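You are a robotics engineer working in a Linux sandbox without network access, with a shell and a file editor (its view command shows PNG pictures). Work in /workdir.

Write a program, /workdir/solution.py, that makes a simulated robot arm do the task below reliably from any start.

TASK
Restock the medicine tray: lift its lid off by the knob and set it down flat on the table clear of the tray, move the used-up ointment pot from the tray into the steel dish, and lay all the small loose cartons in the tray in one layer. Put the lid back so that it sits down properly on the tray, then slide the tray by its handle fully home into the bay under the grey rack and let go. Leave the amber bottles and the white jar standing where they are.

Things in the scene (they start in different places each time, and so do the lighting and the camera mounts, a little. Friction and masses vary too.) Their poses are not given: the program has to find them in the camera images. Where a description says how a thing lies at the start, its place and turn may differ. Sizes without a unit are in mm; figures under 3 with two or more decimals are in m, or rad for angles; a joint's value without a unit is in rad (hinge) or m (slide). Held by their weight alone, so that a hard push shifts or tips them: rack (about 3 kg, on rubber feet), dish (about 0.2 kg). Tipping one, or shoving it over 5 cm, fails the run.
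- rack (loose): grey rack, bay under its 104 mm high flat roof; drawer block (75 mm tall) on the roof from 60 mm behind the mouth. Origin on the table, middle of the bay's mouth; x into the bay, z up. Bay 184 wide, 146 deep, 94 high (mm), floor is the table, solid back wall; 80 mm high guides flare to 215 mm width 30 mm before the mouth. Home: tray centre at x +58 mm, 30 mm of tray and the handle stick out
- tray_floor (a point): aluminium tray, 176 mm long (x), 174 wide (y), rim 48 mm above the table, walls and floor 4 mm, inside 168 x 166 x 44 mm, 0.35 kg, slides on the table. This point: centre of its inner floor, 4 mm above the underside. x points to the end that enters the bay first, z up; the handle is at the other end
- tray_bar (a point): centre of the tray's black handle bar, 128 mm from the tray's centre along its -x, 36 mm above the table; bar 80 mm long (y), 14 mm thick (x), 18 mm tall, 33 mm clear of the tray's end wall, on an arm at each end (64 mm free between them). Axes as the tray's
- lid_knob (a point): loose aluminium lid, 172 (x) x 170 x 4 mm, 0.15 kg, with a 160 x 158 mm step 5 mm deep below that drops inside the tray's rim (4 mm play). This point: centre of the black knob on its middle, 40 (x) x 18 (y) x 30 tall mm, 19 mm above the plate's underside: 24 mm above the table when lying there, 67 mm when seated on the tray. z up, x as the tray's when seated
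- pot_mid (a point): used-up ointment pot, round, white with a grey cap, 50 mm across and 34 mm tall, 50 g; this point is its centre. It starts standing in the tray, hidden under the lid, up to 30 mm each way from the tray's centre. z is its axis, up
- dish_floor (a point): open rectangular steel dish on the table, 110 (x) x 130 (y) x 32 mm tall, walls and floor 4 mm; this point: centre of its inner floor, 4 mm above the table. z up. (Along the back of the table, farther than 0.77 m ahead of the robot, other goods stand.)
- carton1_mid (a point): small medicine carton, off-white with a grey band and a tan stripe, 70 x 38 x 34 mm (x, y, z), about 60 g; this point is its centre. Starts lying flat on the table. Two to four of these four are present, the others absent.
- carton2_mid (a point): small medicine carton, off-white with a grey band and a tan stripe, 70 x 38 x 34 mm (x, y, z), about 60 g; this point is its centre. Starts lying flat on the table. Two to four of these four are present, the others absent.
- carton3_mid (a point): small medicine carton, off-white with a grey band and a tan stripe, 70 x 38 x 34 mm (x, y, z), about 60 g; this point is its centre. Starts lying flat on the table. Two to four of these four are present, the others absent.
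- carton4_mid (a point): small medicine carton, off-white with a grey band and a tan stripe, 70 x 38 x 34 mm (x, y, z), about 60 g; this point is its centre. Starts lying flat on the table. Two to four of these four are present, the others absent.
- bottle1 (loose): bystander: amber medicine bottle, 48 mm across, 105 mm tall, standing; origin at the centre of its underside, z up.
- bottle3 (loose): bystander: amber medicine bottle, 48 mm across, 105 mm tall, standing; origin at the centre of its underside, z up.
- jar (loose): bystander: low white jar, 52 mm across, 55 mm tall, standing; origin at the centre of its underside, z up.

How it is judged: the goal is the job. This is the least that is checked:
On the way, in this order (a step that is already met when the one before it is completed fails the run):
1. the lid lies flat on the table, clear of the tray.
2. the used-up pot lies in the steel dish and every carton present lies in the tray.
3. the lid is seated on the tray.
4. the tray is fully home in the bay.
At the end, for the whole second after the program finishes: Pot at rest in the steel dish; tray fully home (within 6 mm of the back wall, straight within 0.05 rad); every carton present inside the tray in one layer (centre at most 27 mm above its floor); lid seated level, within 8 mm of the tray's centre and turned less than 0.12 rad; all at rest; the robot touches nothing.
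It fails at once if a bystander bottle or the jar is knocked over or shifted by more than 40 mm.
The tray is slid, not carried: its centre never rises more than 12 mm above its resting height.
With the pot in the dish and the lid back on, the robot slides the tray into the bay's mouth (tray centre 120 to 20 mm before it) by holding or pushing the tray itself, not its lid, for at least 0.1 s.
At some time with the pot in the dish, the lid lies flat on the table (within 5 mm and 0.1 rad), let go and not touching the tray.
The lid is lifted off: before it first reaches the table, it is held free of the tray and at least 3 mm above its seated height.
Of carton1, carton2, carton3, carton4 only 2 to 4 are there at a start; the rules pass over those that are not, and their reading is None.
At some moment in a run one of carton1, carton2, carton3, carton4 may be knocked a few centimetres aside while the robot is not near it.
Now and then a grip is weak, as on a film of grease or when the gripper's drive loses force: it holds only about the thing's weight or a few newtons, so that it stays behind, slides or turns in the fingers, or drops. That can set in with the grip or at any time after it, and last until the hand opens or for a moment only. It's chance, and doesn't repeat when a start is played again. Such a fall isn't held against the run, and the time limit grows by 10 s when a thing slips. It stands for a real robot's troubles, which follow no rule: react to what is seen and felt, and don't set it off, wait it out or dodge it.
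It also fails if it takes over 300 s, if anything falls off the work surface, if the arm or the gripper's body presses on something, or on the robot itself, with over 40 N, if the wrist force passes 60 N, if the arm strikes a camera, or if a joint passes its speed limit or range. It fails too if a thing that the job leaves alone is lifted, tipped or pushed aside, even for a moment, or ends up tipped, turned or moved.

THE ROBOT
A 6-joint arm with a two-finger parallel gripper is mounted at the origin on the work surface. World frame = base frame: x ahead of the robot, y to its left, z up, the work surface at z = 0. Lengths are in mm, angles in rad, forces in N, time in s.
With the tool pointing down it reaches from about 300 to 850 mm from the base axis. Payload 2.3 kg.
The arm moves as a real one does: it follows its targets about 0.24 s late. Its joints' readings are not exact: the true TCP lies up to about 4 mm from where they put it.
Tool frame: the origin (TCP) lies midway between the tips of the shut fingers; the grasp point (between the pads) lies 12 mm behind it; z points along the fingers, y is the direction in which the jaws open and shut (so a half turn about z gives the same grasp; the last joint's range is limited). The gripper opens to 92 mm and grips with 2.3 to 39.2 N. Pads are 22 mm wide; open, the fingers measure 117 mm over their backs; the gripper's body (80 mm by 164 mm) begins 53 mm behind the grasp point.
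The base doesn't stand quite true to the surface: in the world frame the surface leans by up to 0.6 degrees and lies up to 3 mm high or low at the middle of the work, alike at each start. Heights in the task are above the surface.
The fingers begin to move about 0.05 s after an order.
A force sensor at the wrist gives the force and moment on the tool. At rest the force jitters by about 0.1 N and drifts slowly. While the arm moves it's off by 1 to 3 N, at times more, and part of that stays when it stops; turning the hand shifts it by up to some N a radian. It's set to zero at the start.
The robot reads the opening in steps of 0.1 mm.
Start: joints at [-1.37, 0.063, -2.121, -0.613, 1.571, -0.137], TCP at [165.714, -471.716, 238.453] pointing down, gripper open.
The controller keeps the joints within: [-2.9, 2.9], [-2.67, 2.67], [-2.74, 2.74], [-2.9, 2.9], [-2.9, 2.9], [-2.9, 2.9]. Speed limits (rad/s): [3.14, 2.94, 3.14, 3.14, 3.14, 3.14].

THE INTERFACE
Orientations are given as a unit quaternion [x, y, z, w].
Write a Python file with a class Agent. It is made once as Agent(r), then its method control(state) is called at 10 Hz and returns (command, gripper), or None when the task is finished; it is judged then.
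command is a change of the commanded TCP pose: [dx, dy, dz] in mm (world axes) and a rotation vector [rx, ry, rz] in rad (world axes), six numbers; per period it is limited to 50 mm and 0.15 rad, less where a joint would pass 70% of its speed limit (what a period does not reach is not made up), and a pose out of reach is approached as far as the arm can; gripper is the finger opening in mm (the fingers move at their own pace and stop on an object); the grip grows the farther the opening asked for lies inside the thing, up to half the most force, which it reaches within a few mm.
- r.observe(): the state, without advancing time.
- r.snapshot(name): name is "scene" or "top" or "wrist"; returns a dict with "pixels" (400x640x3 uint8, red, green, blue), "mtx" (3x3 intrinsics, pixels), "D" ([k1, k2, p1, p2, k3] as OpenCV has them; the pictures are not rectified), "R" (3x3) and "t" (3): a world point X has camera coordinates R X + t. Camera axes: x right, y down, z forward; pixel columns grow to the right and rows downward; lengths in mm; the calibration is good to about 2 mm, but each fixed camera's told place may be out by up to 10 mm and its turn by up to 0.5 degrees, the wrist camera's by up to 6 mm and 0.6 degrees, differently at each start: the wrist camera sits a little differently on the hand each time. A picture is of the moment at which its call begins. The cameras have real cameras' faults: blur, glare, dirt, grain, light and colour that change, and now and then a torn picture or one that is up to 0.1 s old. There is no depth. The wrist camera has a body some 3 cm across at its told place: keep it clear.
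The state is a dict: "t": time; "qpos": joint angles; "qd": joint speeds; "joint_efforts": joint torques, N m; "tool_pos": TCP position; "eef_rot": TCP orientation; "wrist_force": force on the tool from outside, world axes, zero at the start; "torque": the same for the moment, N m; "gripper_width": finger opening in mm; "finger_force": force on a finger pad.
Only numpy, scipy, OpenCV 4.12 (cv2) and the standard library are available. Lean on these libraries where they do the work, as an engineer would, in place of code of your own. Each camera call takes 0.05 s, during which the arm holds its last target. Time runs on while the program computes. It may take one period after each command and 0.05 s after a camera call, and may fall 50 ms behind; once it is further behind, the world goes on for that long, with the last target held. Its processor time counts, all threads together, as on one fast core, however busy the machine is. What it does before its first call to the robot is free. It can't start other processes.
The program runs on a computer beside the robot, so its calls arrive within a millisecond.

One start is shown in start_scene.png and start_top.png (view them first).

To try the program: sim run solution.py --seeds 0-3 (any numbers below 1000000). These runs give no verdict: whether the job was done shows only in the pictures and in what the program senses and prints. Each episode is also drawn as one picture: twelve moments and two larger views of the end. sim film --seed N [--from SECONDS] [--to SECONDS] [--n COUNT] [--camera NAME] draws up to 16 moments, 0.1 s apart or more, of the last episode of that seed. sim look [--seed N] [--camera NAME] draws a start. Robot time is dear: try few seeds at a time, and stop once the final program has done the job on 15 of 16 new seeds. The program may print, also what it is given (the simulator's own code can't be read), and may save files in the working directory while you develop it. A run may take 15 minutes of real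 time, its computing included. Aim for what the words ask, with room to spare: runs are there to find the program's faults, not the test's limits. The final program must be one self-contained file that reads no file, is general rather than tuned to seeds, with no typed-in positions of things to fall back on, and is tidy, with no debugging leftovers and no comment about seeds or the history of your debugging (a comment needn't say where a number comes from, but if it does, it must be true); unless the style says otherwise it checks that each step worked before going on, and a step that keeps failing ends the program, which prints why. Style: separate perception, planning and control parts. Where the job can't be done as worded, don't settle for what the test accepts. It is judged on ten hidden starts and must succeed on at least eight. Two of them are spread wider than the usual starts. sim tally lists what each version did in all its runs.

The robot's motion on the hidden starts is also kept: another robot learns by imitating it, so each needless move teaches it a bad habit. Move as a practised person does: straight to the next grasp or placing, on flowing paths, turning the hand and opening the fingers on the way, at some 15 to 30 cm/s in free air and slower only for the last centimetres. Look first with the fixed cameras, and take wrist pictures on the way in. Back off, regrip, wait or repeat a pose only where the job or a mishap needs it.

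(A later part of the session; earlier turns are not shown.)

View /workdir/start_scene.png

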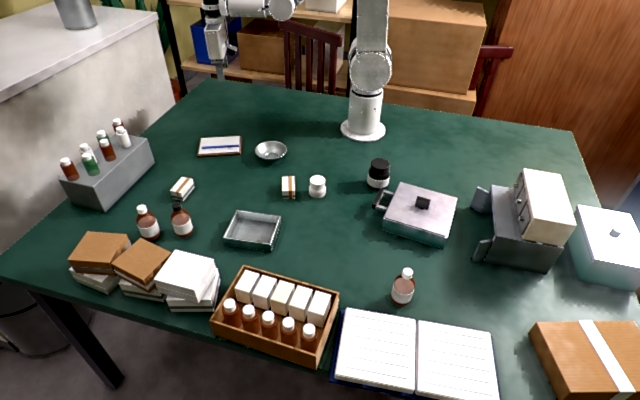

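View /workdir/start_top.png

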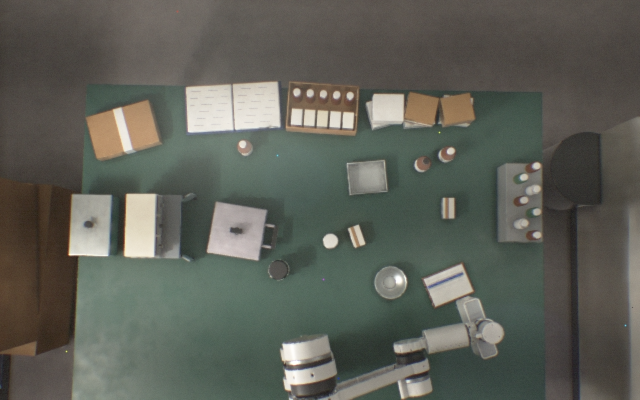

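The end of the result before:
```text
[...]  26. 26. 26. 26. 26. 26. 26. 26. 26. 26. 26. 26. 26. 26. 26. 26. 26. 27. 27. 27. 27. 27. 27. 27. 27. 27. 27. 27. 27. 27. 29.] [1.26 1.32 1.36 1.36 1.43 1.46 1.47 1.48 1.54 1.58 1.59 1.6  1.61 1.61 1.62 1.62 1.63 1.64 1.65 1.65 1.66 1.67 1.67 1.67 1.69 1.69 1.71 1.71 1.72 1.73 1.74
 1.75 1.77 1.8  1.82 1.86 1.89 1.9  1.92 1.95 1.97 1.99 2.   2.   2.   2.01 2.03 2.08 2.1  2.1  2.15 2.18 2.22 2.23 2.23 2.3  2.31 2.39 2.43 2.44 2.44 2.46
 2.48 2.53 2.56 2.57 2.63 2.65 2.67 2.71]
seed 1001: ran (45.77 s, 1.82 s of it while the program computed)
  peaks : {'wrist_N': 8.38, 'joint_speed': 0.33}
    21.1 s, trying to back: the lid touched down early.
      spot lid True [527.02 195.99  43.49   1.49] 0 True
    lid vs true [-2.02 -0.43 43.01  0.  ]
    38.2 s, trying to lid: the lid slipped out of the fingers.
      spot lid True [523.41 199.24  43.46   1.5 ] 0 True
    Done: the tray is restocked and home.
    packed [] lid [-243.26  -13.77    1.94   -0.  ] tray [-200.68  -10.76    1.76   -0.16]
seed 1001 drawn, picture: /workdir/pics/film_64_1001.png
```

```bash
cd /workdir && cat src/*.py > solution.py && wc -l solution.py && grep -n "def bystanders" -A60 solution.py
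```

```bash
cd /workdir && cat src/a_head.py src/c_plan.py
```

```bash
cd /workdir && head -c 29000 src/e_job.py
```

```bash
cd /workdir && tail -c +29001 src/e_job.py; cat src/d_ctrl.py
```

```text
1730 solution.py
472:    def bystanders(self, known):
473-        """Everything on the table outside the known (pose, half size) boxes, as (x, y, radius, height)."""
474-        top, scene = self.views
475-        cell = 3.0
476-        xy = np.stack(np.meshgrid(np.arange(0, 850, cell), np.arange(-750, 750, cell), indexing="ij"), -1)
477-        mask = sample(clutter_mask(top), top.project(np.dstack([xy, np.full(xy.shape[:2], 45.0)])))
478-        mask = (mask > 0.5).astype(np.uint8)
479-        for pose, half in known:
480-            corners = to_world(pose, rectangle(2 * half[0] + 14, 2 * half[1] + 14, 0))[:, :2]
481-            cv2.fillConvexPoly(mask, ((corners - xy[0, 0]) / cell)[:, ::-1].round().astype(np.int32), 0)
482-        depth = cv2.distanceTransform(mask, cv2.DIST_L2, 5) * cell
483-        summit = depth >= cv2.dilate(depth, np.ones((9, 9)))
484-        from_side = clutter_mask(scene)
485-        discs = []
486-        while depth.max() > 8 and len(discs) < 300:
487-            i, j = np.unravel_index(depth.argmax(), depth.shape)
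488-            centre, radius = np.r_[xy[i, j], 0], float(depth[i, j])
489-            cv2.circle(depth, (int(j), int(i)), int(radius / cell) + 1, 0, -1)
490-            axis = centre + np.outer(np.arange(5, 100, 5), [0, 0, 1])
491-            filled = sample(from_side, scene.project(axis)[None])[0] > 0.5
492-            if summit[i, j] and 13 < radius < 48 and filled[:10].mean() > 0.55:
493-                white = np.percentile(top.colour(centre + circle(15, 45)), 15) > 170
494-                height = JAR_HEIGHT if white and not filled[-3:].any() else BOTTLE_HEIGHT
495-                discs.append((*centre[:2], max(radius - 2, 25.0), height))
496-            elif filled[:8].any() or radius > 40:       # otherwise a shadow or a stain on the lens
497-                discs.append((*centre[:2], radius, LOW_HEIGHT))
498-        return discs
499-
500-
501-def merged(pair):
502-    """One match from those of the two fixed cameras, trusting the clearer one more."""
503-    a, b = pair
504-    share = 1 / (1 + np.exp((a.score - b.score) * 10))
505-    step = b.pose - a.pose
506-    step[3] = wrap(step[3], a.shape.period or PI)
507-    return Match((a.score + b.score) / 2, a.pose + share * step, a.shape)
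508-
509-
510-def top_colours(view, match, share=0.64):
511-    """Colours on a match's top face: rows across its width, columns along its length."""
512-    grid = np.stack(np.meshgrid(np.linspace(-0.7, 0.7, 9), np.linspace(-share, share, 13), [1]), -1)[:, :, 0]
513-    points = grid * [*match.shape.half, match.shape.height]
514-    return sample(view.pixels, view.project(leaning(match.pose, match.lean, points)))
515-
516-
517-def stripe_contrast(view, match):
518-    """How clearly a supposed carton's top is pale, with a tan stripe all along it."""
519-    colours = top_colours(view, match)
520-    blue = np.median(colours[..., 2], axis=1)
521-    step = colours[blue.argmax()] - colours[2 + blue[2:-2].argmin()]
522-    return np.percentile([step[:, 2], step[:, 2] - step[:, 0]], 25, axis=1).min()
523-
524-
525-def has_band(view, match):
526-    """Whether a grey band runs between two pale ones, as on a carton's side."""
527-    red, _, blue = top_colours(view, match, 0.88).transpose(2, 0, 1)
528-    band = 2 + np.median(red, axis=1)[2:-2].argmin()
529-    beside = np.minimum(red[:band].max(0), red[band + 1:].max(0))
530-    return np.percentile(red[band] / (beside + 1), 75) < 0.85 and np.median(blue[band] - red[band]) < 50
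531-
532-
```

```text
"""Restock the medicine tray.

Perception fits edge models of the known things to the camera pictures, planning
chooses grasps, places and paths, control turns them into blended motion, and the
Agent at the end runs the job and checks each step.

Units are mm, rad, N and s. A pose is an array [x, y, z, yaw]. For a thing, z is the
height of its underside; for the hand, which points down, it is the TCP's.
"""
from collections import namedtuple

import cv2
import numpy as np
from scipy import ndimage
from scipy.spatial.transform import Rotation

cv2.setNumThreads(1)

PI = np.pi
PERIOD = 0.1
OPEN = 92.0
GOODS_X = 770.0             # other goods stand beyond this line
REACH = (365.0, 830.0)      # near the table, the elbow is fully folded at the first


class Failure(Exception):
    """The job cannot go on."""


class Mishap(Exception):
    """A step went wrong and is worth another try. `thing` may have moved."""

    def __init__(self, message, thing=None):
        super().__init__(message)
        self.thing = thing


def surface(xy):
    """Height of the work surface in the robot's coordinates (calibrated by touch)."""
    return 0.62 + 0.00281 * xy[0] - 0.00818 * xy[1]


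def on_table(pose):
    return np.array([pose[0], pose[1], surface(pose), pose[3]])


def wrap(angle, period=2 * PI):
    return (angle + period / 2) % period - period / 2


def to_world(pose, points):
    """Points (..., 2 or 3) in the frame of a pose, in world coordinates."""
    out = np.array(points, float)
    c, s = np.cos(pose[3]), np.sin(pose[3])
    out[..., :2] = out[..., :2] @ np.array([[c, s], [-s, c]])
    return out + np.asarray(pose)[:out.shape[-1]]


def to_local(pose, points):
    points = np.asarray(points, float)
    return to_world([0, 0, 0, -pose[3]], points - np.asarray(pose)[:points.shape[-1]])


def compose(pose, offset):
    return np.r_[to_world(pose, offset[:3]), pose[3] + offset[3]]


def relative(pose, other):
    return np.r_[to_local(pose, other[:3]), wrap(other[3] - pose[3])]


def inverse(pose):
    return relative(pose, np.zeros(4))


def raised(pose, height):
    return pose + np.array([0, 0, height, 0])


def apart(a, b):
    return float(np.hypot(a[0] - b[0], a[1] - b[1]))


def box_distance(pose, half, points):
    """Signed distance of points (..., 2) from a rectangle centred on a pose."""
    d = np.abs(to_local(pose, points)) - half
    return np.linalg.norm(np.maximum(d, 0), axis=-1) + np.minimum(d.max(-1), 0)


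# ======================================================================================
# Planning
# ======================================================================================

TRAY_HALF, TRAY_INSIDE = np.array([88.0, 87.0]), np.array([84.0, 83.0])
DISH_HALF = np.array([55.0, 65.0])
FLOOR = 4.0                 # of the tray and of the dish
LID_SEAT = 43.0             # height of the seated lid's underside
HOME_X = 58.0
HANDLE_GRIP = np.array([-128.0, 0.0, 28.0])

# offset: the hand's pose in the thing's frame; width: the thing's size between the pads
Grasp = namedtuple("Grasp", "offset width opening cost")


class Thing:
    """Something to be moved. `level`: it lies flat on a support of known height."""

    def __init__(self, name, shapes, pose):
        self.name, self.shapes, self.shape = name, shapes, shapes[0]
        self.pose, self.level, self.lean = pose, True, np.zeros(2)
        self.handled = False

    @property
    def sag(self):
        """How far it may reach below its pose."""
        return 0.0 if self.level else 5 + np.abs(np.sin(self.lean)) @ self.shape.half[::-1]


def loose_carton(pose):
    return Thing("carton", (CARTON, CARTON_ON_SIDE, CARTON_ON_END), pose)


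def solid(pose, half, height, x=0.0, y=0.0, radius=0.0):
    """An upright rounded box, as a row: x, y, yaw, half x, half y, radius, top."""
    return [*to_world(pose, [x, y]), pose[3], *half, radius, pose[2] + height]


def rim(pose, half, height):
    a, b = half
    return ([solid(pose, (2, b), height, x=s * (a - 2)) for s in (-1, 1)]
            + [solid(pose, (a, 2), height, y=s * (b - 2)) for s in (-1, 1)])


def distances(points, solids):
    """Horizontal distances (..., solids) of points (..., 2 or 3) from solids."""
    x, y, yaw, a, b, radius, _ = solids.T.astype(np.float32)
    points = np.asarray(points, np.float32)
    dx, dy = points[..., 0, None] - x, points[..., 1, None] - y
    u = np.abs(dx * np.cos(yaw) + dy * np.sin(yaw)) - a
    v = np.abs(dy * np.cos(yaw) - dx * np.sin(yaw)) - b
    return np.sqrt(np.maximum(u, 0) ** 2 + np.maximum(v, 0) ** 2) + np.minimum(np.maximum(u, v), 0) - radius


def nearby(solids, points, distance):
    return solids[distances(np.atleast_2d(points), solids).min(0) < distance]


def clearance(points, solids):
    """The least gap, sideways or above, between points (..., n, 3) and solids."""
    gaps = np.maximum(distances(points, solids), points[..., 2, None] - solids[:, 6])
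    return gaps.min(axis=(-1, -2), initial=200.0)


def slab(half, z, step=20.0):
    axes = [np.linspace(-h, h, int(np.ceil(2 * h / step)) + 1) for h in half]
    return np.stack(np.meshgrid(*axes, [z]), -1).reshape(-1, 3)


_BODY = np.vstack([slab((40, 82), 65, 16), slab((15, 15), 135, 30) + [70, 17, 0]])


def hand_points(opening):
    """The undersides of the fingers, the gripper's body and the camera, in the hand's frame."""
    fingers = [(x, side * (opening / 2 + y), z) for x in (-11, 0, 11) for side in (-1, 1)
               for y, z in ((0, 0), (5, 0), (10, 0), (13, 44))]
    return np.vstack([fingers, _BODY])


class World:
    """What is known of the things on the table."""

    def __init__(self, tray, rack, dish, cartons):
        self.tray = Thing("tray", (CLOSED_TRAY,), tray)
        self.lid = Thing("lid", (LID,), raised(tray, LID_SEAT))
        self.pot = Thing("pot", (POT, POT_ON_SIDE), raised(tray, FLOOR))
        self.cartons = [loose_carton(p) for p in cartons]
        self.packed = []
        self.closed = False         # the lid is back on
        self.rack, self.dish = rack, dish
        self.bystanders = np.zeros((0, 4))

    def footprints(self, without=None):
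        """(pose, half size) of each known thing."""
        tray = self.tray.pose
        fixed = [(tray, TRAY_HALF), (compose(tray, [-112, 0, 0, 0]), (24, 40)),
                 (compose(self.rack, [85, 0, 0, 0]), (120, 115)), (self.dish, DISH_HALF)]
        return fixed + [(t.pose, t.shape.half) for t in self.movables(without)]

    def movables(self, without=None):
        return [t for t in (self.lid, self.pot, *self.cartons, *self.packed) if t is not without]

    def standing_solids(self):
        """The bystanders and the bay's guides."""
        rows = [solid(self.rack, (0, 0), 80, x, side * y, 3.5) for side in (-1, 1)
                for x, y in ((-28, 110), (-19, 105), (-10, 100.5), (0, 95.5))]
        for x, y, radius, height in self.bystanders:
            pose = on_table([x, y, 0, 0])
            if height == BOTTLE_HEIGHT and radius < 28.5:       # a bottle, with a narrower neck
                rows.append(solid(pose, (0, 0), height, radius=18))
                height = 82
            rows.append(solid(pose, (0, 0), height, radius=radius))
        return rows

    def solids(self, without=None):
        rows = self.standing_solids() + rim(self.dish, DISH_HALF, 32) + rim(self.tray.pose, TRAY_HALF, 48)
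        rows += [solid(self.rack, (79, 104), 104, x=79), solid(self.rack, (55, 100), 179, x=100)]
        rows += [solid(t.pose, t.shape.half, t.shape.height) for t in self.movables(without)]
        if without is not self.lid:
            rows.append(solid(self.lid.pose, (20, 9), 39))
        if without is not self.tray:
            rows.append(solid(self.tray.pose, (24, 40), 45, x=-111))
        return np.array(rows)

    def support(self, thing, pose):
        """The height at which a thing lies flat at a place."""
        table = surface(pose)
        if box_distance(self.tray.pose, TRAY_HALF, pose[:2]) < 0:
            return table + (LID_SEAT if thing is self.lid else FLOOR)
        if box_distance(self.dish, DISH_HALF, pose[:2]) < 0:
            return table + FLOOR
        if thing is not self.lid and box_distance(self.lid.pose, LID.half, pose[:2]) < 0:
            return self.lid.pose[2] + LID.height
        return table

    def in_tray(self, thing):
        return thing.level and box_distance(self.tray.pose, TRAY_HALF, thing.pose[:2]) < -15

    def in_dish(self, thing):
        return thing.level and box_distance(self.dish, DISH_HALF, thing.pose[:2]) < -15

    def lid_is_off(self):
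        covered = to_world(self.lid.pose, slab(LID.half, 0, 10))
        return self.lid.level and all(box_distance(pose, half, covered[:, :2]).min() > 3
                                      for pose, half in self.footprints(self.lid))

    def lid_is_seated(self):
        off = relative(self.tray.pose, self.lid.pose)
        return self.lid.level and np.abs(off[:2]).max() < 5.5 and abs(wrap(off[3], PI)) < 0.06

    def move_tray(self, pose):
        """Update the tray's pose, and with it what it carries."""
        pose = on_table(pose)
        for thing in self.packed + ([self.lid] if self.closed else []):
            thing.pose = compose(pose, relative(self.tray.pose, thing.pose))
        self.tray.pose = pose

    def follow_cartons(self, sightings, hidden):
        """Match the cartons to their sightings from above: one may have been knocked aside."""
        known = self.cartons + self.packed
        unseen = [c for c in known if not hidden(c.pose) and all(apart(c.pose, p) > 15 for p in sightings)]
        for pose in [p for p in sightings if not hidden(p) and all(apart(c.pose, p) > 15 for c in known)]:
            carton = min(unseen, key=lambda c: apart(c.pose, pose), default=None)
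            if carton and apart(carton.pose, pose) < 120:
                carton.pose = np.r_[pose[:2], self.support(carton, pose), pose[3]]
                unseen.remove(carton)
            elif len(self.cartons + self.packed) < 4 and apart(pose, self.tray.pose) > 120:
                self.cartons.append(loose_carton(pose))
                self.bystanders = self.bystanders[box_distance(pose, CARTON.half, self.bystanders[:, :2]) > 0]

    def could_be(self, thing, match, view):
        """False for a match with something else that is known and may look like a pot or a carton."""
        if thing in (self.lid, self.tray):
            return True
        pose = match.pose
        for other in self.movables(thing):
            alike = abs(other.pose[2] - pose[2]) < 18 or abs(wrap(other.pose[3] - pose[3], PI)) < 0.15
            if alike and apart(other.pose, at_height(view, match, other.pose[2])) < 18:
                return False
        if apart(pose, to_world(self.tray.pose, [-110, 0])) < 12:
            return False
        if abs(box_distance(self.tray.pose, TRAY_HALF - 2, pose[:2])) < 13 and pose[2] < self.tray.pose[2] + 25:
            return False
        x, y, radius, _ = self.bystanders.T
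        return not ((np.hypot(x - pose[0], y - pose[1]) < 0.7 * radius) & (radius > 20) & (radius < 40)).any()


def feasible_yaw(pose, near):
    """The hand's yaw, by whole turns, nearest to `near` within the last joint's range, or None."""
    bearing = np.arctan2(pose[1], pose[0]) - 0.14
    yaws = [y for y in near + wrap(pose[3] - near) + 2 * PI * np.arange(-1, 2) if abs(y - bearing) < 2.65]
    return min(yaws, key=lambda y: abs(y - near), default=None)


def grasps_for(thing):
    shape = thing.shape
    if shape is CLOSED_TRAY:        # across the ends of the handle bar, so that the body clears the rack
        return [Grasp(np.r_[HANDLE_GRIP, 0], 80, OPEN, 0)]
    if shape is LID:
        return [Grasp(np.array([0, 0, 17, yaw]), 18, 46, cost) for yaw, cost in ((0, 0), (PI, 20))]
    if shape is POT:
        return [Grasp(np.array([0, 0, 11, yaw]), 50, opening, cost)
                for yaw in np.arange(16) * PI / 8 for opening, cost in ((70, 0), (63, 1))]
    if shape is POT_ON_SIDE:
        return [Grasp(np.array([0, 0, 13, k * PI / 2]), *((34, 62, 0), (50, 74, 2))[k % 2]) for k in range(4)]
    width = 2 * shape.half[1]
    across = [Grasp(np.array([x, 0, 11, yaw]), width, width + extra, cost + abs(x) * 0.3)
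              for yaw in (0, PI) for x in (0, -9, 9, -18, 18) for extra, cost in ((24, 0), (14, 2))]
    return across + [Grasp(np.array([0, 0, 11, yaw]), 70, 86, 8) for yaw in (-PI / 2, PI / 2)]


def choose_grasp(world, thing, hand_yaw, turn_cost=2.0):
    """The grasp with room for the hand and little turning: (grasp, hand pose, clearance)."""
    solids = nearby(world.solids(thing), thing.pose, 130)
    options = []
    for grasp in grasps_for(thing):
        hand = compose(thing.pose, grasp.offset)
        yaw = feasible_yaw(hand, hand_yaw)
        if yaw is not None:
            hand[3] = yaw
            room = clearance(to_world(hand, hand_points(grasp.opening)), solids)
            merit = min(room, 14) + 3 * min(room, 7) - grasp.cost - turn_cost * abs(yaw - hand_yaw)
            options.append((merit, grasp, hand, room))
    if not options:
        raise Failure(f"the hand cannot be turned to take the {thing.name}")
    return max(options, key=lambda o: o[0])[1:]


def choose_lid_place(world):
    """A free patch of table near the tray, if possible with nothing tall on the way."""
    tray = world.tray.pose
    solids = nearby(world.solids(world.lid), tray, 620)
    centres = np.stack(np.meshgrid(np.arange(120, GOODS_X - 95, 15), tray[1] + np.arange(-450, 451, 15)), -1)
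    centres = centres.reshape(-1, 2)
    radius = np.linalg.norm(centres, axis=1)
    centres = centres[(radius > REACH[0] + 25) & (radius < REACH[1] - 70) & (np.abs(centres[:, 1]) < 560)]
    centres = centres[distances(centres, solids).min(1) > 92]
    solids = nearby(solids, centres, 160) if len(centres) else solids
    outline = np.array([p for p in slab(LID.half, 0) if box_distance(np.zeros(4), LID.half, p[:2]) > -1])
    tall = nearby(solids[solids[:, 6] > 70], tray, 400)
    best = (-np.inf, None)
    for turn in (0, -0.3, 0.3):
        points = centres[:, None] + to_world([0, 0, 0, tray[3] + turn], outline[:, :2])
        rooms = distances(points, solids).min(axis=(1, 2), initial=99)
        ways = np.linspace(to_world(tray, outline[:, :2]), points, 7)[1:]
        blocked = distances(ways, tall).min(axis=(0, 2, 3), initial=99) < 16
        for centre, room, climb in zip(centres, rooms, blocked):
            merit = 12 * min(room, 28) - apart(centre, tray) - 80 * abs(turn) - 100 * climb
            if room > 6 and merit > best[0]:
                best = merit, on_table([*centre, 0, tray[3] + turn])
    if best[1] is None:
        raise Failure("there is no room on the table for the lid")
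    return best[1]


def choose_dish_place(world, grasp, hand_yaw):
    """The pot's pose in the dish, turned so that the opening hand has room."""
    solids = nearby(world.solids(world.pot), world.dish, 150)
    points = hand_points(grasp.width + 14)

    def merit(hand):
        room = clearance(to_world(hand, points), solids)
        return min(room, 14) - 2 * abs(hand[3] - hand_yaw) - 0.2 * apart(hand, world.dish)

    bearing = np.arctan2(world.dish[1], world.dish[0])
    hands = [np.r_[to_world(world.dish, [0, y, FLOOR + grasp.offset[2]]), bearing + turn]
             for y in (0, -15, 15) for turn in np.linspace(-2.2, 2.2, 23)]
    return compose(max(hands, key=merit), inverse(grasp.offset))


RELEASE_GAP = 9.0           # how much wider than a carton the fingers open in the tray


def choose_slot(world, packed, grasps, hand_yaw):
    """A carton's pose in the tray, leaving room for the ones to come and for the fingers.

    `grasps` lists this carton's grasp and then those expected for the others. The
    layout with the widest gaps is sought one carton at a time from random starts.
    Also tells whether that layout leaves room enough.
    """
    tray = world.tray.pose
    grid = np.mgrid[-60:61:6, -60:61:6, 0:2].reshape(3, -1).T
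    turned = grid[:, 2:] == 1
    inside = (TRAY_INSIDE - np.abs(grid[:, :2]) - np.where(turned, CARTON.half[::-1], CARTON.half)).min(1) > 3
    centres, turned = grid[inside, :2].astype(np.float32), turned[inside]

    def oriented(half):
        return np.where(turned, half[::-1], half).astype(np.float32)

    def finger_half(grasp):
        across = (grasp.width + RELEASE_GAP) / 2 + 11
        return oriented((across, 11) if grasp.width > 60 else (11 + abs(grasp.offset[0]), across))

    def gaps(half, other_centres, other_half):
        return np.maximum(*(np.abs(centres[:, k, None] - other_centres[:, k])
                            - half[:, k, None] - other_half[:, k] for k in (0, 1)))

    def crowding(gap):
        return np.exp(-np.maximum(gap, -30) / 3)

    body, fingers = oriented(CARTON.half), [finger_half(g) for g in grasps]
    own = [sum(crowding(TRAY_INSIDE - np.abs(centres) - h).sum(1) for h in (body, f)) for f in fingers]
    for other in packed:
        pose = relative(tray, other.pose)
        half = np.abs(to_world([0, 0, 0, pose[3]], other.shape.half * [[1, 1], [1, -1]])).max(0)
        for cost, f in zip(own, fingers):
            cost += sum(crowding(gaps(h, pose[None, :2], half[None])[:, 0]) for h in (body, f))

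    yaws = np.zeros(len(centres))
    tall = nearby(world.solids(), tray, 170)
    tall = tall[tall[:, 6] > 75]
    for k in (0, 1):
        rows = turned[:, 0] == k
        hands = [compose(compose(tray, [0, 0, FLOOR, k * PI / 2 + flip]), grasps[0].offset) for flip in (0, PI)]
        hands = [np.r_[h[:3], y] for h in hands if (y := feasible_yaw(h, hand_yaw)) is not None]
        hand = min(hands, key=lambda h: abs(h[3] - hand_yaw))
        shifts = to_world([0, 0, 0, tray[3]], np.c_[centres[rows], np.zeros(rows.sum())])
        room = clearance(to_world(hand, _BODY) + shifts[:, None], tall)
        own[0][rows] += crowding(room - 4) + 0.08 * abs(hand[3] - hand_yaw)
        yaws[rows] = hand[3] - grasps[0].offset[3]

    between = crowding(gaps(body, centres, body))
    after = [between + crowding(gaps(f, centres, body)) for f in fingers]       # [later slot, earlier slot]
    n = len(grasps)
    slots = np.random.default_rng(0).integers(len(centres), size=(n, 200))
    for _ in range(5):
        for i in range(n):
            cost = own[i] + sum(after[i].T[slots[j]] if j < i else after[j][slots[j]] for j in range(n) if j != i)
            slots[i] = cost.argmin(-1)
    total = sum(own[i][slots[i]] + sum(after[i][slots[i], slots[j]] for j in range(i)) for i in range(n))
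    slot = slots[0, total.argmin()]
    return np.r_[to_world(tray, [*centres[slot], FLOOR]), yaws[slot]], total.min() < 1.3


def choose_tipping(world, carton, hand_yaw):
    """For a carton on its end: the hand's pose, and the axis about which to lean it.

    The hand never leans towards the base, which would bring the forearm down on the table.
    """
    bearing = np.arctan2(carton.pose[1], carton.pose[0])
    swept = np.vstack([slab((50, 19), 10), slab((40, 82), 85) + [70, 0, 0], slab((40, 40), 120) + [150, 0, 0]])
    ways = [compose(carton.pose, [0, 0, 0, k * PI / 2]) for k in range(4)]
    way = max((w for w in ways if np.cos(w[3] - bearing) > -0.2),
              key=lambda w: clearance(to_world(w, swept), world.solids(carton)))
    yaws = [feasible_yaw(way + [0, 0, 0, flip], hand_yaw) for flip in (0, PI)]
    yaw = min((y for y in yaws if y is not None), key=lambda y: abs(y - hand_yaw))
    return np.r_[way[:2], way[2] + 50, yaw], np.array([-np.sin(way[3]), np.cos(way[3])])


def route(start, goal, points, solids):
    """Hand poses along the way, each at the least height that takes `points` over the solids."""
    count = int(max(apart(start, goal) / 14, abs(goal[3] - start[3]) / 0.15)) + 3
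    path = np.linspace(start, goal, count)
    radius = np.linalg.norm(path[:, :2], axis=1, keepdims=True)
    path[:, :2] *= np.maximum(min(REACH[0] + 15, radius[0, 0], radius[-1, 0]) / radius, 1)
    for pose in path:
        close = nearby(solids, pose, 150)
        beneath = distances(to_world(pose, points), close) < 14
        pose[2] = 12 + np.max((close[:, 6] - points[:, 2:]) * beneath, initial=surface(pose) - points[:, 2].min())
    return path


def slide_path(world, short):
    """Tray poses that line it up with the bay and end `short` of home."""
    start = relative(world.rack, world.tray.pose)
    end = HOME_X - short
    lined_up = min(max(-TRAY_HALF[0] - 22, start[0] + 15), end)
    solids = nearby(np.array(world.standing_solids()), world.tray.pose, 260)
    solids = solids[solids[:, 6] > LOW_HEIGHT + 8]
    outline = np.vstack([slab(TRAY_HALF, 0, 12), hand_points(80) + HANDLE_GRIP])
    t = np.linspace(0, 1, 16)[:, None]
    best = (-np.inf, None)
    for cost, first, second in ((0, (0.2, 0.4), 0.5), (1, (0, 0.6), 0.1), (1, (0.6, 0), 0.6), (3, (1, 0), 0.7)):
        ahead, aligned = (3 * t * (1 - t) ** 2 * first + 3 * t * t * (1 - t) * (second, 1) + t ** 3).T
        local = np.c_[start[0] + ahead * (lined_up - start[0]), start[1] * (1 - aligned),
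                      np.full(len(t), start[2]), start[3] * (1 - aligned)]
        path = [on_table(compose(world.rack, p)) for p in (*local, np.array([end, 0, 0, 0]))]
        room = clearance(np.array([to_world(p, outline) for p in path[1:-1]]), solids).min()
        if min(room, 12) - cost > best[0]:
            best = min(room, 12) - cost, path
    return best[1]
```

```text
# ======================================================================================
# The job. Each step is a generator that yields once per control period.
# ======================================================================================

TRIES = 5
BUMP_FORCE, TOUCH_FORCE = 18.0, 5.0


class Agent:
    def __init__(self, r):
        self.robot = r
        self.arm = self.world = self.survey = self.rest_pose = self.lid_place = None
        self.mount = WristMount()
        self.held = self.grasp = None       # the thing in the hand, and how it is held
        self.lost = None                    # a thing whose pose is in doubt after a mishap
        self.free_force = np.zeros(3)       # the wrist force just before the last grip
        self.tray_in_doubt = False          # its pose needs a closer look before the lid goes on
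        self.anchored = False               # whether the wrist camera has corrected the survey
        self.job = self.run()

    def control(self, state):
        self.arm = self.arm or Arm(state)
        self.arm.state = state
        try:
            next(self.job)
        except StopIteration:
            print("Done: the tray is restocked and home.")
            return None
        except Failure as reason:
            print(f"Stopped: {reason}.")
            return None
        return self.arm.command()

    def run(self):
        self.look_over_table()
        yield from self.attempt("lift the lid off", self.lift_lid_off)
        yield from self.attempt("move the pot to the dish", self.move_pot)
        while self.world.cartons:
            yield from self.attempt("pack a carton", self.pack_carton, self.next_carton())
        yield from self.attempt("put the lid back", self.put_lid_back)
        self.world.closed = True
        yield from self.attempt("slide the tray home", self.slide_tray_home)

    def attempt(self, what, step, *args):
        for _ in range(TRIES):
            try:
                if self.lost:
                    yield from self.recover()
                return (yield from step(*args))
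            except Mishap as mishap:
                print(f"{self.arm.state['t']:.1f} s, trying to {what}: {mishap}.")
                self.lost = mishap.thing or self.held or self.lost or self.world.tray
                if self.arm.strokes:
                    self.arm.stop()
        raise Failure(f"could not {what} in {TRIES} tries")

    # ---- Steps -----------------------------------------------------------------------

    def lift_lid_off(self):
        world, lid = self.world, self.world.lid
        if world.lid_is_off():
            return
        yield from self.take(lid)
        if not self.anchored:
            self.anchor(lid.pose - world.tray.pose)
            world.pot.pose = raised(world.tray.pose, FLOOR)
        yield from self.put(self.lid_place, 46)
        if not world.lid_is_off():
            raise Mishap("it does not lie flat and clear of the tray", lid)

    def move_pot(self):
        world, pot = self.world, self.world.pot
        if world.in_dish(pot):
            return
        yield from self.take(pot, watch_tray=world.in_tray(pot))
        yield from self.put(choose_dish_place(world, self.grasp, self.arm.goal[3]), self.grasp.width + 14)
        if not world.in_dish(pot):
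            raise Mishap("it does not lie in the dish", pot)

    def next_carton(self):
        """The nearest carton, unless the hand has more room at another."""
        def merit(carton):
            room = choose_grasp(self.world, carton, self.arm.goal[3])[2]
            return 100 * min(room, 6) - apart(carton.pose, self.arm.goal)

        return max(self.world.cartons, key=merit)

    def pack_carton(self, carton):
        world = self.world
        if carton not in world.cartons:
            return
        if carton.shape is CARTON_ON_END:
            yield from self.topple(carton)
        later = [choose_grasp(world, c, c.pose[3])[0] for c in world.cartons if c is not carton]
        may_stay = world.in_tray(carton)        # it has fallen into the tray
        if may_stay and later:
            _, may_stay = choose_slot(world, world.packed + [carton], later, self.arm.goal[3])
        if not may_stay:
            yield from self.take(carton)
            slot, _ = choose_slot(world, world.packed, [self.grasp] + later, self.arm.goal[3])
            yield from self.put(slot, self.arm.width + RELEASE_GAP)
            if not world.in_tray(carton):
                raise Mishap("it does not lie flat in the tray", carton)
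        world.cartons.remove(carton)
        world.packed.append(carton)

    def put_lid_back(self):
        world, lid = self.world, self.world.lid
        if box_distance(world.tray.pose, TRAY_HALF, lid.pose[:2]) < 0 or not lid.level:
            self.tray_in_doubt = True       # start afresh from the table, where the lid's height is known
            yield from self.lift_lid_off()
        if self.tray_in_doubt:
            self.travel(raised(world.tray.pose, 110))
            yield from self.until(lambda: self.arm.arrived(3))
            self.sight_tray(OPEN_TRAY, world.tray.pose, 15)
            self.tray_in_doubt = False
        yield from self.take(lid)
        seat = raised(world.tray.pose, LID_SEAT)
        seat[3] = lid.pose[3] + wrap(seat[3] - lid.pose[3], PI)
        yield from self.put(seat, 46, seating=True)
        if not world.lid_is_seated():
            raise Mishap("it does not sit down on the tray", lid)

    def slide_tray_home(self):
        arm, world, tray = self.arm, self.world, self.world.tray
        yield from self.take(tray)
        for _ in range(TRIES):
            outcome = yield from self.slide()
            if outcome != "slipped":
                break
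            yield from self.regrip()
        yield from self.let_go(OPEN)
        arm.move(raised(arm.goal, 95))
        yield from self.until(lambda: arm.arrived(3))
        view = self.wrist_view()
        mouth, end = locate(view, RACK_MOUTH, world.rack, 14, 0.04), locate(view, HANDLE, tray.pose, 14, 0.02)
        if min(mouth.score, end.score) > 0.45:
            world.rack = at_height(view, mouth, world.rack[2])
            bar = to_world(at_height(view, end, tray.pose[2]), [-128, 0])
            home = HOME_X - 128 - to_local(world.rack, bar)[0] < (7 if outcome == "touched" else 3)
        else:
            home = outcome == "touched"
        if not home:
            raise Mishap("it stopped short of the back wall", tray)

    def slide(self):
        """Slide the held tray up to the back wall. Tells how that ended: touched, slipped or short."""
        arm, world, tray = self.arm, self.world, self.world.tray
        inward = to_world([0, 0, 0, world.rack[3]], [1.0, 0, 0])
        across = np.cross([0, 0, 1], inward)
        short = min(6.0, HOME_X - to_local(world.rack, tray.pose[:2])[0])
        path = np.array([compose(p, self.grasp.offset) for p in slide_path(world, short)])
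        arm.add(Stroke(path, 150))
        arm.move(arm.goal + np.r_[(short + 12) * inward, 0], 7, max(arm.time_left() - 0.1, 0))
        drags, slips = [], 0
        while not arm.arrived():
            yield
            world.move_tray(compose(arm.pose, inverse(self.grasp.offset)))
            gap = HOME_X - to_local(world.rack, tray.pose[:2])[0]
            force = arm.force - self.free_force
            drags.append(-force @ inward)
            excess = drags[-1] - np.median(drags[-12:])
            if gap < 14 and (excess > 4 or drags[-1] > 12):
                arm.halt(-0.6 * inward)
                return "touched"
            if np.linalg.norm(force[:2]) > BUMP_FORCE:
                arm.halt()
                raise Mishap("it jammed on the way", tray)
            give = np.array([force @ across, force[2]])     # yield to the guides and to the table
            give = np.clip(0.05 * (give - np.clip(give, -3, 3)), -0.4, 0.4) * [2, 0.3]
            arm.base = arm.base + np.r_[give[0] * across[:2], give[1], 0]
            if gap > 8:
                view = self.wrist_view()
                match = locate(view, TRAY_END, tray.pose, 30, 0.06)
                seen = compose(arm.pose, relative(view.hand, at_height(view, match, tray.pose[2])))
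                slips = slips + 1 if match.score > 0.4 and apart(seen, tray.pose) > 5 else 0
            if slips == 2 or arm.grip_is_weak:
                arm.stop()
                yield from self.until(lambda: arm.arrived(2), 1.0)
                self.sight_tray(TRAY_END, tray.pose, 36)
                return "slipped"
        return "short"

    # ---- Handling --------------------------------------------------------------------

    def tick(self):
        """Let one period pass, watching for a bump or a lost grip."""
        yield
        self.mind_grip()
        if np.linalg.norm(self.arm.force) > BUMP_FORCE and self.arm.force @ (self.arm.sent - self.arm.pose)[:3] < 0:
            self.arm.halt()
            raise Mishap("the hand bumped into something")

    def mind_grip(self):
        """Follow the carried thing. A weak grip may drop it under the hand, so then go down slowly."""
        arm, thing = self.arm, self.held
        if thing and thing is not self.world.tray:
            thing.pose = compose(arm.pose, inverse(self.grasp.offset))
            arm.pace = 0.4 if arm.grip_is_weak and arm.time_left(sideways=True) < 0.6 else 1.0
            if arm.width < self.grasp.width - 3 and arm.grip_is_weak:
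                raise Mishap(f"the {thing.name} slipped out of the fingers")

    def until(self, condition, patience=12.0):
        for _ in range(round(patience / PERIOD)):
            if condition():
                return
            yield from self.tick()

    def travel(self, goal, cruise=0.0, linger=0.0):
        """Set off for a hand pose, or for as near above it as the things around allow."""
        points = hand_points(max(self.arm.opening, self.arm.width))
        if self.held:
            load = to_local(self.grasp.offset, slab(self.held.shape.half, -self.held.sag))
            points = np.vstack([points, load])
        path = route(self.arm.goal, goal, points, self.world.solids(self.held))
        self.arm.travel(path, max(goal[2], path[-1, 2]), cruise, linger)

    def take(self, thing, watch_tray=False):
        """Go to a thing, steering by wrist pictures on the way in, and grip it."""
        arm, world = self.arm, self.world
        grasp, hand, _ = choose_grasp(world, thing, arm.goal[3])
        if not REACH[0] - 8 < np.hypot(*hand[:2]) < REACH[1] + 20:
            raise Failure(f"the {thing.name} is out of reach")
        start = arm.goal
        self.travel(raised(hand, 55), cruise=hand[2] + min(55 + 0.25 * apart(start, hand), 115), linger=0.3)
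        yield from self.until(lambda: apart(arm.pose, start) > 5 or arm.time_left() < 0.5)
        arm.opening = grasp.opening
        early = watch_tray or not self.anchored         # the thing's place is only roughly known
        yield from self.until(lambda: apart(arm.pose, hand) < (110 if early else 50)
                              and arm.time_left(sideways=True) < (0.5 if early else 0.2))
        grasp = yield from self.steer_in(thing, grasp, hand, watch_tray)
        if (yield from self.touch_down(3.0)):
            raise Mishap(f"the fingers struck something on the way to the {thing.name}", thing)
        yield from self.close_on(thing, grasp)

    def steer_in(self, thing, grasp, hand, watch_tray):
        """Correct the approach picture by picture, and go down once two sightings agree."""
        arm, world = self.arm, self.world
        sightings, rims, misses, descending = [], [], 0, False
        while not descending or arm.sent[2] > hand[2] + 38:
            view = self.wrist_view()
            overhead = apart(arm.pose, hand) < 15
            pose = self.sight(view, thing, 12 if descending else 70 if misses > 1 else 40 if watch_tray else 24)
            if watch_tray and (match := locate(view, OPEN_TRAY, world.tray.pose, 12, 0.03)).score > 0.45:
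                rims.append(at_height(view, match, world.tray.pose[2]))
            steady = pose is not None and any(apart(pose, p) < 3 for p in sightings[-2:])
            if steady or (pose is not None and not descending and apart(pose, thing.pose) > 12):
                thing.pose = pose
                if descending:
                    hand = compose(pose, grasp.offset)
                    hand[3] = arm.goal[3] + wrap(hand[3] - arm.goal[3])
                else:
                    grasp, hand, _ = choose_grasp(world, thing, arm.goal[3], turn_cost=10)
                arm.opening = grasp.opening
                arm.move(np.r_[hand[:2], arm.goal[2], hand[3]])
            if steady and not descending:
                arm.lower(hand[2], *((5, 40) if thing.level else (30, 15)))
                descending = True
            if pose is not None:
                sightings.append(pose)
            elif apart(arm.pose, hand) < 30:
                misses += 1
            if not descending and misses + len(sightings) > 10:
                raise Mishap(f"the {thing.name} is not where it was seen", thing)
            yield from self.tick()
            if steady and (len(sightings) > 5 or overhead and not watch_tray):
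                break
        if rims:
            tray = np.median(rims[-3:], axis=0)
            if apart(tray, world.tray.pose) < 5 and not self.tray_in_doubt:
                self.anchor(tray - world.tray.pose)
            world.tray.pose, self.tray_in_doubt = tray, False
        return grasp

    def touch_down(self, tolerance):
        """See a descent through. If something stops it early, tell where: (x, y) from the TCP."""
        arm = self.arm
        history = [arm.wrench]
        while not arm.arrived(tolerance):
            yield
            self.mind_grip()
            load = arm.wrench - np.median(history[-6:], axis=0)
            if load[2] > TOUCH_FORCE:
                early = arm.pose[2] > arm.goal[2] + tolerance + 0.7
                arm.halt([0, 0, 1.5])
                return (-load[4] / load[2], load[3] / load[2]) if early else None
            history.append(arm.wrench)
        return None

    def close_on(self, thing, grasp):
        arm = self.arm
        arm.opening, self.free_force = max(grasp.width - 14, 0), arm.force
        yield from self.glance_at_cartons(thing)
        for _ in range(20):
            before = arm.width
            yield
            if before - arm.width < 1 and (arm.width < grasp.width + 4 or not arm.grip_is_weak):
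                break
        if abs(arm.width - grasp.width) > 6:
            raise Mishap(f"the fingers did not close properly on the {thing.name}", thing)
        in_hand = relative(arm.pose, thing.pose)
        in_hand[1] = 0                                  # the jaws centre it and square it up
        in_hand[3] = -grasp.offset[3]
        self.held, self.grasp = thing, grasp._replace(offset=inverse(in_hand), width=arm.width)
        thing.pose, thing.handled = compose(arm.pose, in_hand), True

    def regrip(self):
        """Open the hand on a thing that still rests on its support, and grip it afresh."""
        arm, thing, grasp = self.arm, self.held, self.grasp
        print(f"{arm.state['t']:.1f} s: the grip on the {thing.name} is failing; gripping it again.")
        yield from self.let_go(grasp.opening)
        hand = compose(thing.pose, grasp.offset)
        arm.move(np.r_[hand[:2], arm.goal[2], arm.goal[3] + wrap(hand[3] - arm.goal[3])], 120)
        arm.lower(hand[2], 3, 40)
        if (yield from self.touch_down(2.0)):
            raise Mishap(f"the fingers struck the {thing.name}", thing)
        yield from self.close_on(thing, grasp)

    def carry(self, target):
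        """Take the held thing towards a pose. False if the grip fails before it is off its support."""
        arm, thing = self.arm, self.held
        hand, resting = compose(target, self.grasp.offset), thing.pose
        yaw = feasible_yaw(hand, arm.goal[3])
        if yaw is None:
            raise Mishap(f"the hand cannot be turned to set the {thing.name} down")
        self.travel(np.r_[hand[:2], hand[2] + 18 + thing.sag, yaw])
        yield from self.until(lambda: arm.grip_is_weak or thing.pose[2] > resting[2] + 1, 1.5)
        if arm.grip_is_weak and thing.pose[2] <= resting[2] + 1:
            arm.stop()
            thing.pose = resting
            return False
        yield from self.until(lambda: arm.time_left() < 0.45)
        return True

    def put(self, target, opening, seating=False):
        """Carry the held thing to a pose, let go just above its support, and see how it lies."""
        arm, thing = self.arm, self.held
        for _ in range(TRIES):
            if (yield from self.carry(target)):
                break
            yield from self.regrip()
        else:
            raise Mishap(f"the grip on the {thing.name} stays weak")
        hand = compose(target, self.grasp.offset)
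        sure = thing.level and (arm.grip_is_weak or self.still_in_place() or self.still_in_place())
        if sure:
            arm.lower(hand[2] + 0.8, *((11, 22) if thing is self.world.lid else (7, 30)))
        else:
            print(f"{arm.state['t']:.1f} s: the {thing.name} may have shifted in the fingers; feeling the way down.")
            arm.lower(hand[2] - (0 if thing.level else 4), 15 + thing.sag, 10)
        contact = yield from self.touch_down(0.8)
        if seating and sure:
            contact = yield from self.ease_in(contact, hand[2] + 0.8)
            target = np.r_[target[:2] + (arm.goal - hand)[:2], target[2:]]
        yield from self.let_go(opening, glance=not contact)
        thing.pose, thing.level = target, True
        if contact and (sure or seating):
            raise Mishap(f"the {thing.name} touched down early", thing)
        for reach in (0, 8, 8):
            pose = self.sight(self.wrist_view(), thing, reach, least_score=0.6 if contact else 0.28)
            if pose is not None:
                thing.pose = pose
                return
            yield
        raise Mishap(f"the {thing.name} is not where it was put", thing)

    def ease_in(self, contact, z):
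        """While the lid's step catches on the rim, move it away from that side and lower it again."""
        arm, world = self.arm, self.world
        for _ in range(4):
            if not contact or np.hypot(*contact) < 25 or arm.pose[2] > z + 8:
                break
            print(f"{arm.state['t']:.1f} s: the lid has caught on the rim; easing it in.")
            shift = np.r_[contact, 0, 0] * -3.5 / np.hypot(*contact)
            world.move_tray(world.tray.pose + shift)
            arm.move(raised(arm.goal, 2))
            arm.move(arm.goal + shift, 30, 0.2)
            yield from self.until(arm.arrived)
            arm.lower(z, 12, 12)
            contact = yield from self.touch_down(0.8)
        return contact

    def let_go(self, opening, glance=False):
        arm, thing, self.held = self.arm, self.held, None
        arm.opening, arm.pace = min(opening, OPEN), 1.0
        free = min(arm.opening - 2.5, arm.width + 10)
        if glance:
            yield from self.glance_at_cartons(thing)
        yield from self.until(lambda: arm.width > free, 1.0)

    # ---- Looking ---------------------------------------------------------------------

    def fixed_picture(self, name, count):
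        shots = [self.robot.snapshot(name) for _ in range(count)]
        return shots[0], np.mean([s["pixels"] for s in shots], axis=0, dtype=np.float32)

    def wrist_view(self):
        self.arm.state = self.robot.observe()
        return self.mount.view(self.robot.snapshot("wrist"), self.arm.width)

    def look_over_table(self):
        self.rest_pose = self.arm.pose
        for _ in range(3):
            self.mount.learn(self.robot.snapshot("wrist"), self.arm.state)
        for _ in range(TRIES):
            survey = self.survey = Survey(*(View(*self.fixed_picture(name, 3)) for name in ("top", "scene")))
            pair = survey.tray()
            survey.align(pair, merged(pair).pose)
            found = dict(tray=merged(pair), rack=merged(survey.rack()), dish=merged(survey.dish()))
            cartons = survey.cartons()
            missing = [name for name, match in found.items() if match.score < 0.4] + ["cartons"] * (not cartons)
            if not missing:
                self.world = World(*(on_table(match.pose) for match in found.values()), cartons)
                self.world.bystanders = np.array(survey.bystanders(self.world.footprints())).reshape(-1, 4)
                self.lid_place = choose_lid_place(self.world)
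                return
        raise Failure(f"could not find the {' or the '.join(missing)}")

    def anchor(self, error):
        """Shift all that the fixed cameras saw by the error that the wrist camera found in it."""
        world, shift = self.world, error * [1, 1, 0, 0]
        for thing in (world.tray, *world.cartons):
            thing.pose = thing.pose + shift
        world.rack, world.dish, self.lid_place = world.rack + shift, world.dish + shift, self.lid_place + shift
        world.bystanders += shift
        self.anchored = True
        for view in self.survey.views:
            view.t = view.t - view.R @ shift[:3]

    def glance_at_cartons(self, handled):
        """Use the moment in which the fingers move to look at the other cartons from above."""
        if handled not in (self.world.lid, self.world.tray):
            yield
            self.survey.renew(self.fixed_picture("top", 1)[1])
            self.world.follow_cartons(self.survey.cartons(thorough=False),
                                      lambda pose: self.survey.behind_arm(pose, self.arm.pose))
            self.arm.state = self.robot.observe()

    def sight(self, view, thing, reach, least_score=0.44):
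        """A thing's pose from a wrist picture, or None."""
        turn = PI if reach > 50 and thing.name == "carton" else 8 / thing.shape.half.max()
        if thing.level:
            match = locate(view, thing.shape, thing.pose, reach, turn)
        else:
            match = refine_leaning(view, thing.shape, thing.pose, thing.lean, (7, 5, 3, 2, 2))
        if (match.score < least_score or abs(match.pose[2] - thing.pose[2]) > 16
                or not self.world.could_be(thing, match, view) or reach > 50 and likeness(view, match) < -0.2):
            return None
        pose = at_height(view, match, thing.pose[2] if thing.level else match.pose[2])
        pose[3] = thing.pose[3] + (wrap(pose[3] - thing.pose[3], thing.shape.period) if thing.shape.period else 0)
        return pose

    def still_in_place(self):
        """Whether the held thing shows where it was gripped, neither turned nor slid down."""
        view = self.wrist_view()
        pose = compose(view.hand, inverse(self.grasp.offset))
        match = locate(view, self.held.shape, pose, 0, 0)
        return match.score > 0.35 and match.pose[2] > pose[2] - (5 if self.held is self.world.pot else 3.5)

    def sight_tray(self, shape, guess, reach):
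        view = self.wrist_view()
        match = locate(view, shape, guess, reach, 0.15)
        if match.score > 0.45:
            self.world.move_tray(at_height(view, match, guess[2]))

    # ---- Recovery --------------------------------------------------------------------

    def recover(self):
        """Let go, and find again the thing that a mishap has put in doubt."""
        arm, world, thing = self.arm, self.world, self.lost
        yield from self.let_go(max(arm.opening, arm.width + (RELEASE_GAP if arm.opening < arm.width else 0)))
        at_tray = thing is not world.lid and apart(thing.pose, world.tray.pose) < 100
        yield from self.look_down_on(world.tray.pose if at_tray else thing.pose)
        if thing is world.tray:
            self.sight_tray(CLOSED_TRAY if world.closed else OPEN_TRAY, thing.pose, 40)
            self.tray_in_doubt = True
        elif not (yield from self.spot(thing, thing.pose)):
            for place in (yield from self.new_clutter(thing)):
                yield from self.look_down_on(place)
                if (yield from self.spot(thing, place)):
                    break
            else:
                if thing.handled or thing not in world.cartons or len(world.cartons + world.packed) <= 2:
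                    raise Mishap(f"the {thing.name} cannot be found", thing)
                print("What looked like a carton from afar is not there on a closer look.")
                world.cartons.remove(thing)
        if not thing.level and apart(thing.pose, arm.pose) > 80:
            yield from self.look_down_on(thing.pose)
            yield from self.spot(thing, thing.pose)
        if thing not in (world.lid, world.tray) and apart(thing.pose, world.tray.pose) < 150:
            yield from self.check_tray()
        self.lost = None

    def check_tray(self):
        """See whether a fall has moved the tray or the cartons in it."""
        world = self.world
        self.sight_tray(OPEN_TRAY, world.tray.pose, 15)
        self.tray_in_doubt = True
        for carton in list(world.packed):
            pose = self.sight(self.wrist_view(), carton, 8, least_score=0.58)
            if pose is not None:
                carton.pose = pose
            elif (yield from self.spot(carton, carton.pose, 70)) and not world.in_tray(carton):
                world.packed.remove(carton)
                world.cartons.append(carton)

    def look_down_on(self, place):
        bearing = np.arctan2(place[1], place[0])
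        yaw = np.clip(self.arm.goal[3], bearing - 2.5, bearing + 2.3)
        xy = to_world([*place[:2], 0, yaw], [-15, 0])
        xy *= np.clip(np.hypot(*xy), REACH[0] + 15, REACH[1] - 60) / np.hypot(*xy)
        self.travel(np.r_[xy, 200, yaw])
        yield from self.until(lambda: self.arm.pose[2] > 120)
        self.arm.opening = OPEN
        yield from self.until(lambda: self.arm.arrived(3))

    def spot(self, thing, place, reach=150):
        """Search the wrist picture for a thing lying any way up, and see that it is at rest."""
        before = None
        for _ in range(8):
            view = self.wrist_view()
            best = find_fallen(view, thing.shapes, place, reach, lambda m: self.world.could_be(thing, m, view))
            if best is None:
                return False
            if before and apart(before.pose, best.pose) < 4:
                support = self.world.support(thing, best.pose)
                tolerance = dict(lid=4, carton=9, pot=16)[thing.name]
                thing.shape, thing.level = best.shape, best.pose[2] - 2 < support + tolerance
                pose = at_height(view, best, support) if thing.level else best.pose
                if thing is self.world.lid:
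                    pose[3] = self.world.tray.pose[3] + wrap(pose[3] - self.world.tray.pose[3], PI)
                thing.pose, thing.lean = pose, np.array(best.lean)
                return True
            before = best
            yield
        return False

    def new_clutter(self, thing):
        """Move out of the fixed cameras' way and list the places where something new lies."""
        self.travel(self.rest_pose)
        yield from self.until(lambda: self.arm.arrived(10))
        self.survey.renew(*(self.fixed_picture(name, 3)[1] for name in ("top", "scene")))
        old = self.world.bystanders
        places = [np.array([x, y]) for x, y, radius, _ in self.survey.bystanders(self.world.footprints(thing))
                  if radius > 12 and x < GOODS_X and REACH[0] - 30 < np.hypot(x, y) < REACH[1]
                  and apart((x, y), thing.pose) < 400
                  and (np.hypot(old[:, 0] - x, old[:, 1] - y) > old[:, 2] + 8).all()]
        places = sorted(places, key=lambda p: apart(p, thing.pose))[:3]
        return places + [self.world.tray.pose, self.world.dish]

    def topple(self, carton):
        """Lean a carton that has fallen on its end past its balance, and let it lie down."""
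        arm = self.arm
        hand, axis = choose_tipping(self.world, carton, arm.goal[3])
        arm.opening = 64
        self.travel(hand)
        arm.lower(hand[2], 25, 25)
        if (yield from self.touch_down(2.0)):
            raise Mishap("the fingers struck the carton", carton)
        arm.opening = 20
        yield from self.until(lambda: not arm.grip_is_weak, 1.0)
        arm.move(raised(hand, 7))
        for opening, rate, periods in ((20, 0, 1), (20, 0.08, 9), (20, 0, 3), (64, 0, 4), (64, -0.08, 9)):
            arm.opening, arm.tipping = opening, rate * axis
            for _ in range(periods):
                yield
        arm.tipping = np.zeros(2)
        self.lost = carton
        yield from self.recover()
        if carton.shape is CARTON_ON_END:
            raise Mishap("it still stands on its end", carton)
```

```text
# ======================================================================================
# Control
# ======================================================================================

SPEED, ACCELERATION = 270.0, 650.0
SENSOR_HEIGHT = 170.0       # of the force sensor above the TCP, roughly
SETTLED = 10                # periods after which the arm has caught up with its target
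TURN_LENGTH = 230.0         # a radian of turning takes as long as this much travel


class Stroke:
    """One smooth movement along a path. Strokes that overlap in time add up, and so blend."""

    def __init__(self, path, speed=SPEED, start=0.0):
        path = np.asarray(path, float)
        self.path, self.start = path - path[0], start
        steps = np.diff(path, axis=0)
        swing = np.diff(np.arctan2(path[:, 1], path[:, 0]))
        lengths = np.max([np.linalg.norm(steps[:, :3], axis=1), TURN_LENGTH * np.abs(steps[:, 3]),
                          0.65 * TURN_LENGTH * np.abs(steps[:, 3] - swing)], axis=0) + 1e-6
        self.marks = np.r_[0, np.cumsum(lengths)] / lengths.sum()
        self.ramp = min(speed / ACCELERATION, np.sqrt(lengths.sum() / ACCELERATION))
        self.duration = lengths.sum() / (self.ramp * ACCELERATION) + self.ramp

    @property
    def end(self):
        return self.start + self.duration

    def progress(self, clock):
        def covered(t):
            rising = np.clip(t, 0, self.ramp)
            return (rising - self.ramp / PI * np.sin(PI * rising / self.ramp)) / 2 + np.maximum(t - self.ramp, 0)

        t, braking = clock - self.start, self.duration - self.ramp
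        return (covered(t) - covered(t - braking)) / braking

    def offset(self, clock):
        return np.array([np.interp(self.progress(clock), self.marks, column) for column in self.path.T])


class Arm:
    """Turns strokes into commands, and keeps what the robot last reported."""

    def __init__(self, state):
        self.state = state
        self.sent = np.zeros(4)
        self.sent = self.base = self.pose
        self.strokes, self.clock, self.opening = [], 0.0, OPEN
        self.tipping = np.zeros(2)  # turn about the world's x and y axes in each period
        self.pace = 1.0             # share of the planned speed
        self.idle = 0               # periods since the last movement was ordered

    @property
    def pose(self):
        x = Rotation.from_quat(self.state["eef_rot"]).as_matrix()[:, 0]
        return np.r_[self.state["tool_pos"], self.sent[3] + wrap(np.arctan2(x[1], x[0]) - self.sent[3])]

    @property
    def force(self):
        return np.array(self.state["wrist_force"])

    @property
    def wrench(self):
        """Force, and moment about the TCP in N mm."""
        moment = 1000 * np.array(self.state["torque"]) + np.cross([0, 0, SENSOR_HEIGHT], self.force)
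        return np.r_[self.force, moment]

    @property
    def width(self):
        return self.state["gripper_width"]

    @property
    def grip_is_weak(self):
        return self.state["finger_force"] < 8

    @property
    def goal(self):
        return self.base + sum(s.path[-1] for s in self.strokes)

    def time_left(self, sideways=False):
        ends = [s.end for s in self.strokes if not sideways or np.abs(s.path[-1] * [1, 1, 0, 60]).max() > 1.5]
        return max(ends, default=self.clock) - self.clock

    def arrived(self, tolerance=1.0):
        error = np.abs((self.pose - self.goal) * [1, 1, 1, 60]).max()
        return not self.strokes and (error < tolerance or self.idle > SETTLED)

    def add(self, *strokes):
        for stroke in strokes:
            stroke.start += self.clock
            self.strokes.append(stroke)

    def move(self, goal, speed=SPEED, delay=0.0):
        self.add(Stroke([self.goal, goal], speed, delay))

    def travel(self, path, height, cruise=0.0, linger=0.0):
        """Rise, cross and sink to `height` in one arc that stays above `path`."""
        start = self.goal
        cruise = max(cruise, path[:, 2].max() + 6, start[2], height)
        rise = Stroke([start, raised(start, cruise - start[2])])
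        cross = Stroke(path * [1, 1, 0, 1])
        sink = Stroke([start, raised(start, height - cruise)], 160)

        def too_low(first, last):
            t = np.arange(cross.start, cross.end, 0.03)
            s = cross.progress(t)
            z = start[2] + rise.offset(t)[2] + sink.offset(t)[2]
            away = np.minimum(s, 1 - s) * max(apart(path[0], path[-1]), 90 * abs(cross.path[-1, 3])) > 1.5
            return (away & (s >= first) & (s <= last) & (z < np.interp(s, cross.marks, path[:, 2]))).any()

        sink.start = 1e3
        while cross.start < rise.end and too_low(0, 1):
            cross.start += 0.04
        sink.start = max(cross.end + linger - sink.duration, rise.end - 0.15, 0)
        while sink.start < cross.end and too_low(0, 1):
            sink.start += 0.04
        self.add(rise, cross, sink)

    def lower(self, z, gentle=7.0, speed=30.0):
        """Flow from the present movement into a descent whose last part is slow."""
        delay = max(self.time_left(sideways=True), self.time_left() - 0.22, 0)
        self.move(np.r_[self.goal[:2], min(z + gentle, self.goal[2]), self.goal[3]], 140, delay)
        self.move(np.r_[self.goal[:2], z, self.goal[3]], speed, max(self.time_left() - 0.12, delay))

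    def stop(self):
        """Drop all movement. The arm runs out to its last target, but not downwards."""
        self.base, self.strokes = raised(self.sent, 1.5 * max(self.pose[2] - self.sent[2], 0)), []

    def halt(self, back=(0, 0, 0)):
        """Drop all movement and stay where the arm is, less a step back."""
        self.base, self.strokes = self.pose + np.r_[back, 0], []

    def command(self):
        self.clock += PERIOD * self.pace
        self.idle = 0 if self.strokes else self.idle + 1
        if self.idle == SETTLED and not self.arrived(2.5):      # the controller has cut a move short
            self.sent = self.base = self.pose
        self.base = self.base + sum(s.path[-1] for s in self.strokes if s.end <= self.clock)
        self.strokes = [s for s in self.strokes if s.end > self.clock]
        step = self.base + sum(s.offset(self.clock) for s in self.strokes) - self.sent
        last_joint = step[3] - (self.sent[0] * step[1] - self.sent[1] * step[0]) / (self.sent[:2] ** 2).sum()
        step /= max(1, np.linalg.norm(step[:3]) / 42, abs(step[3]) / 0.145, abs(last_joint) / 0.2)
        self.sent = self.sent + step
        return [*step[:3], *self.tipping, step[3]], float(self.opening)
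```

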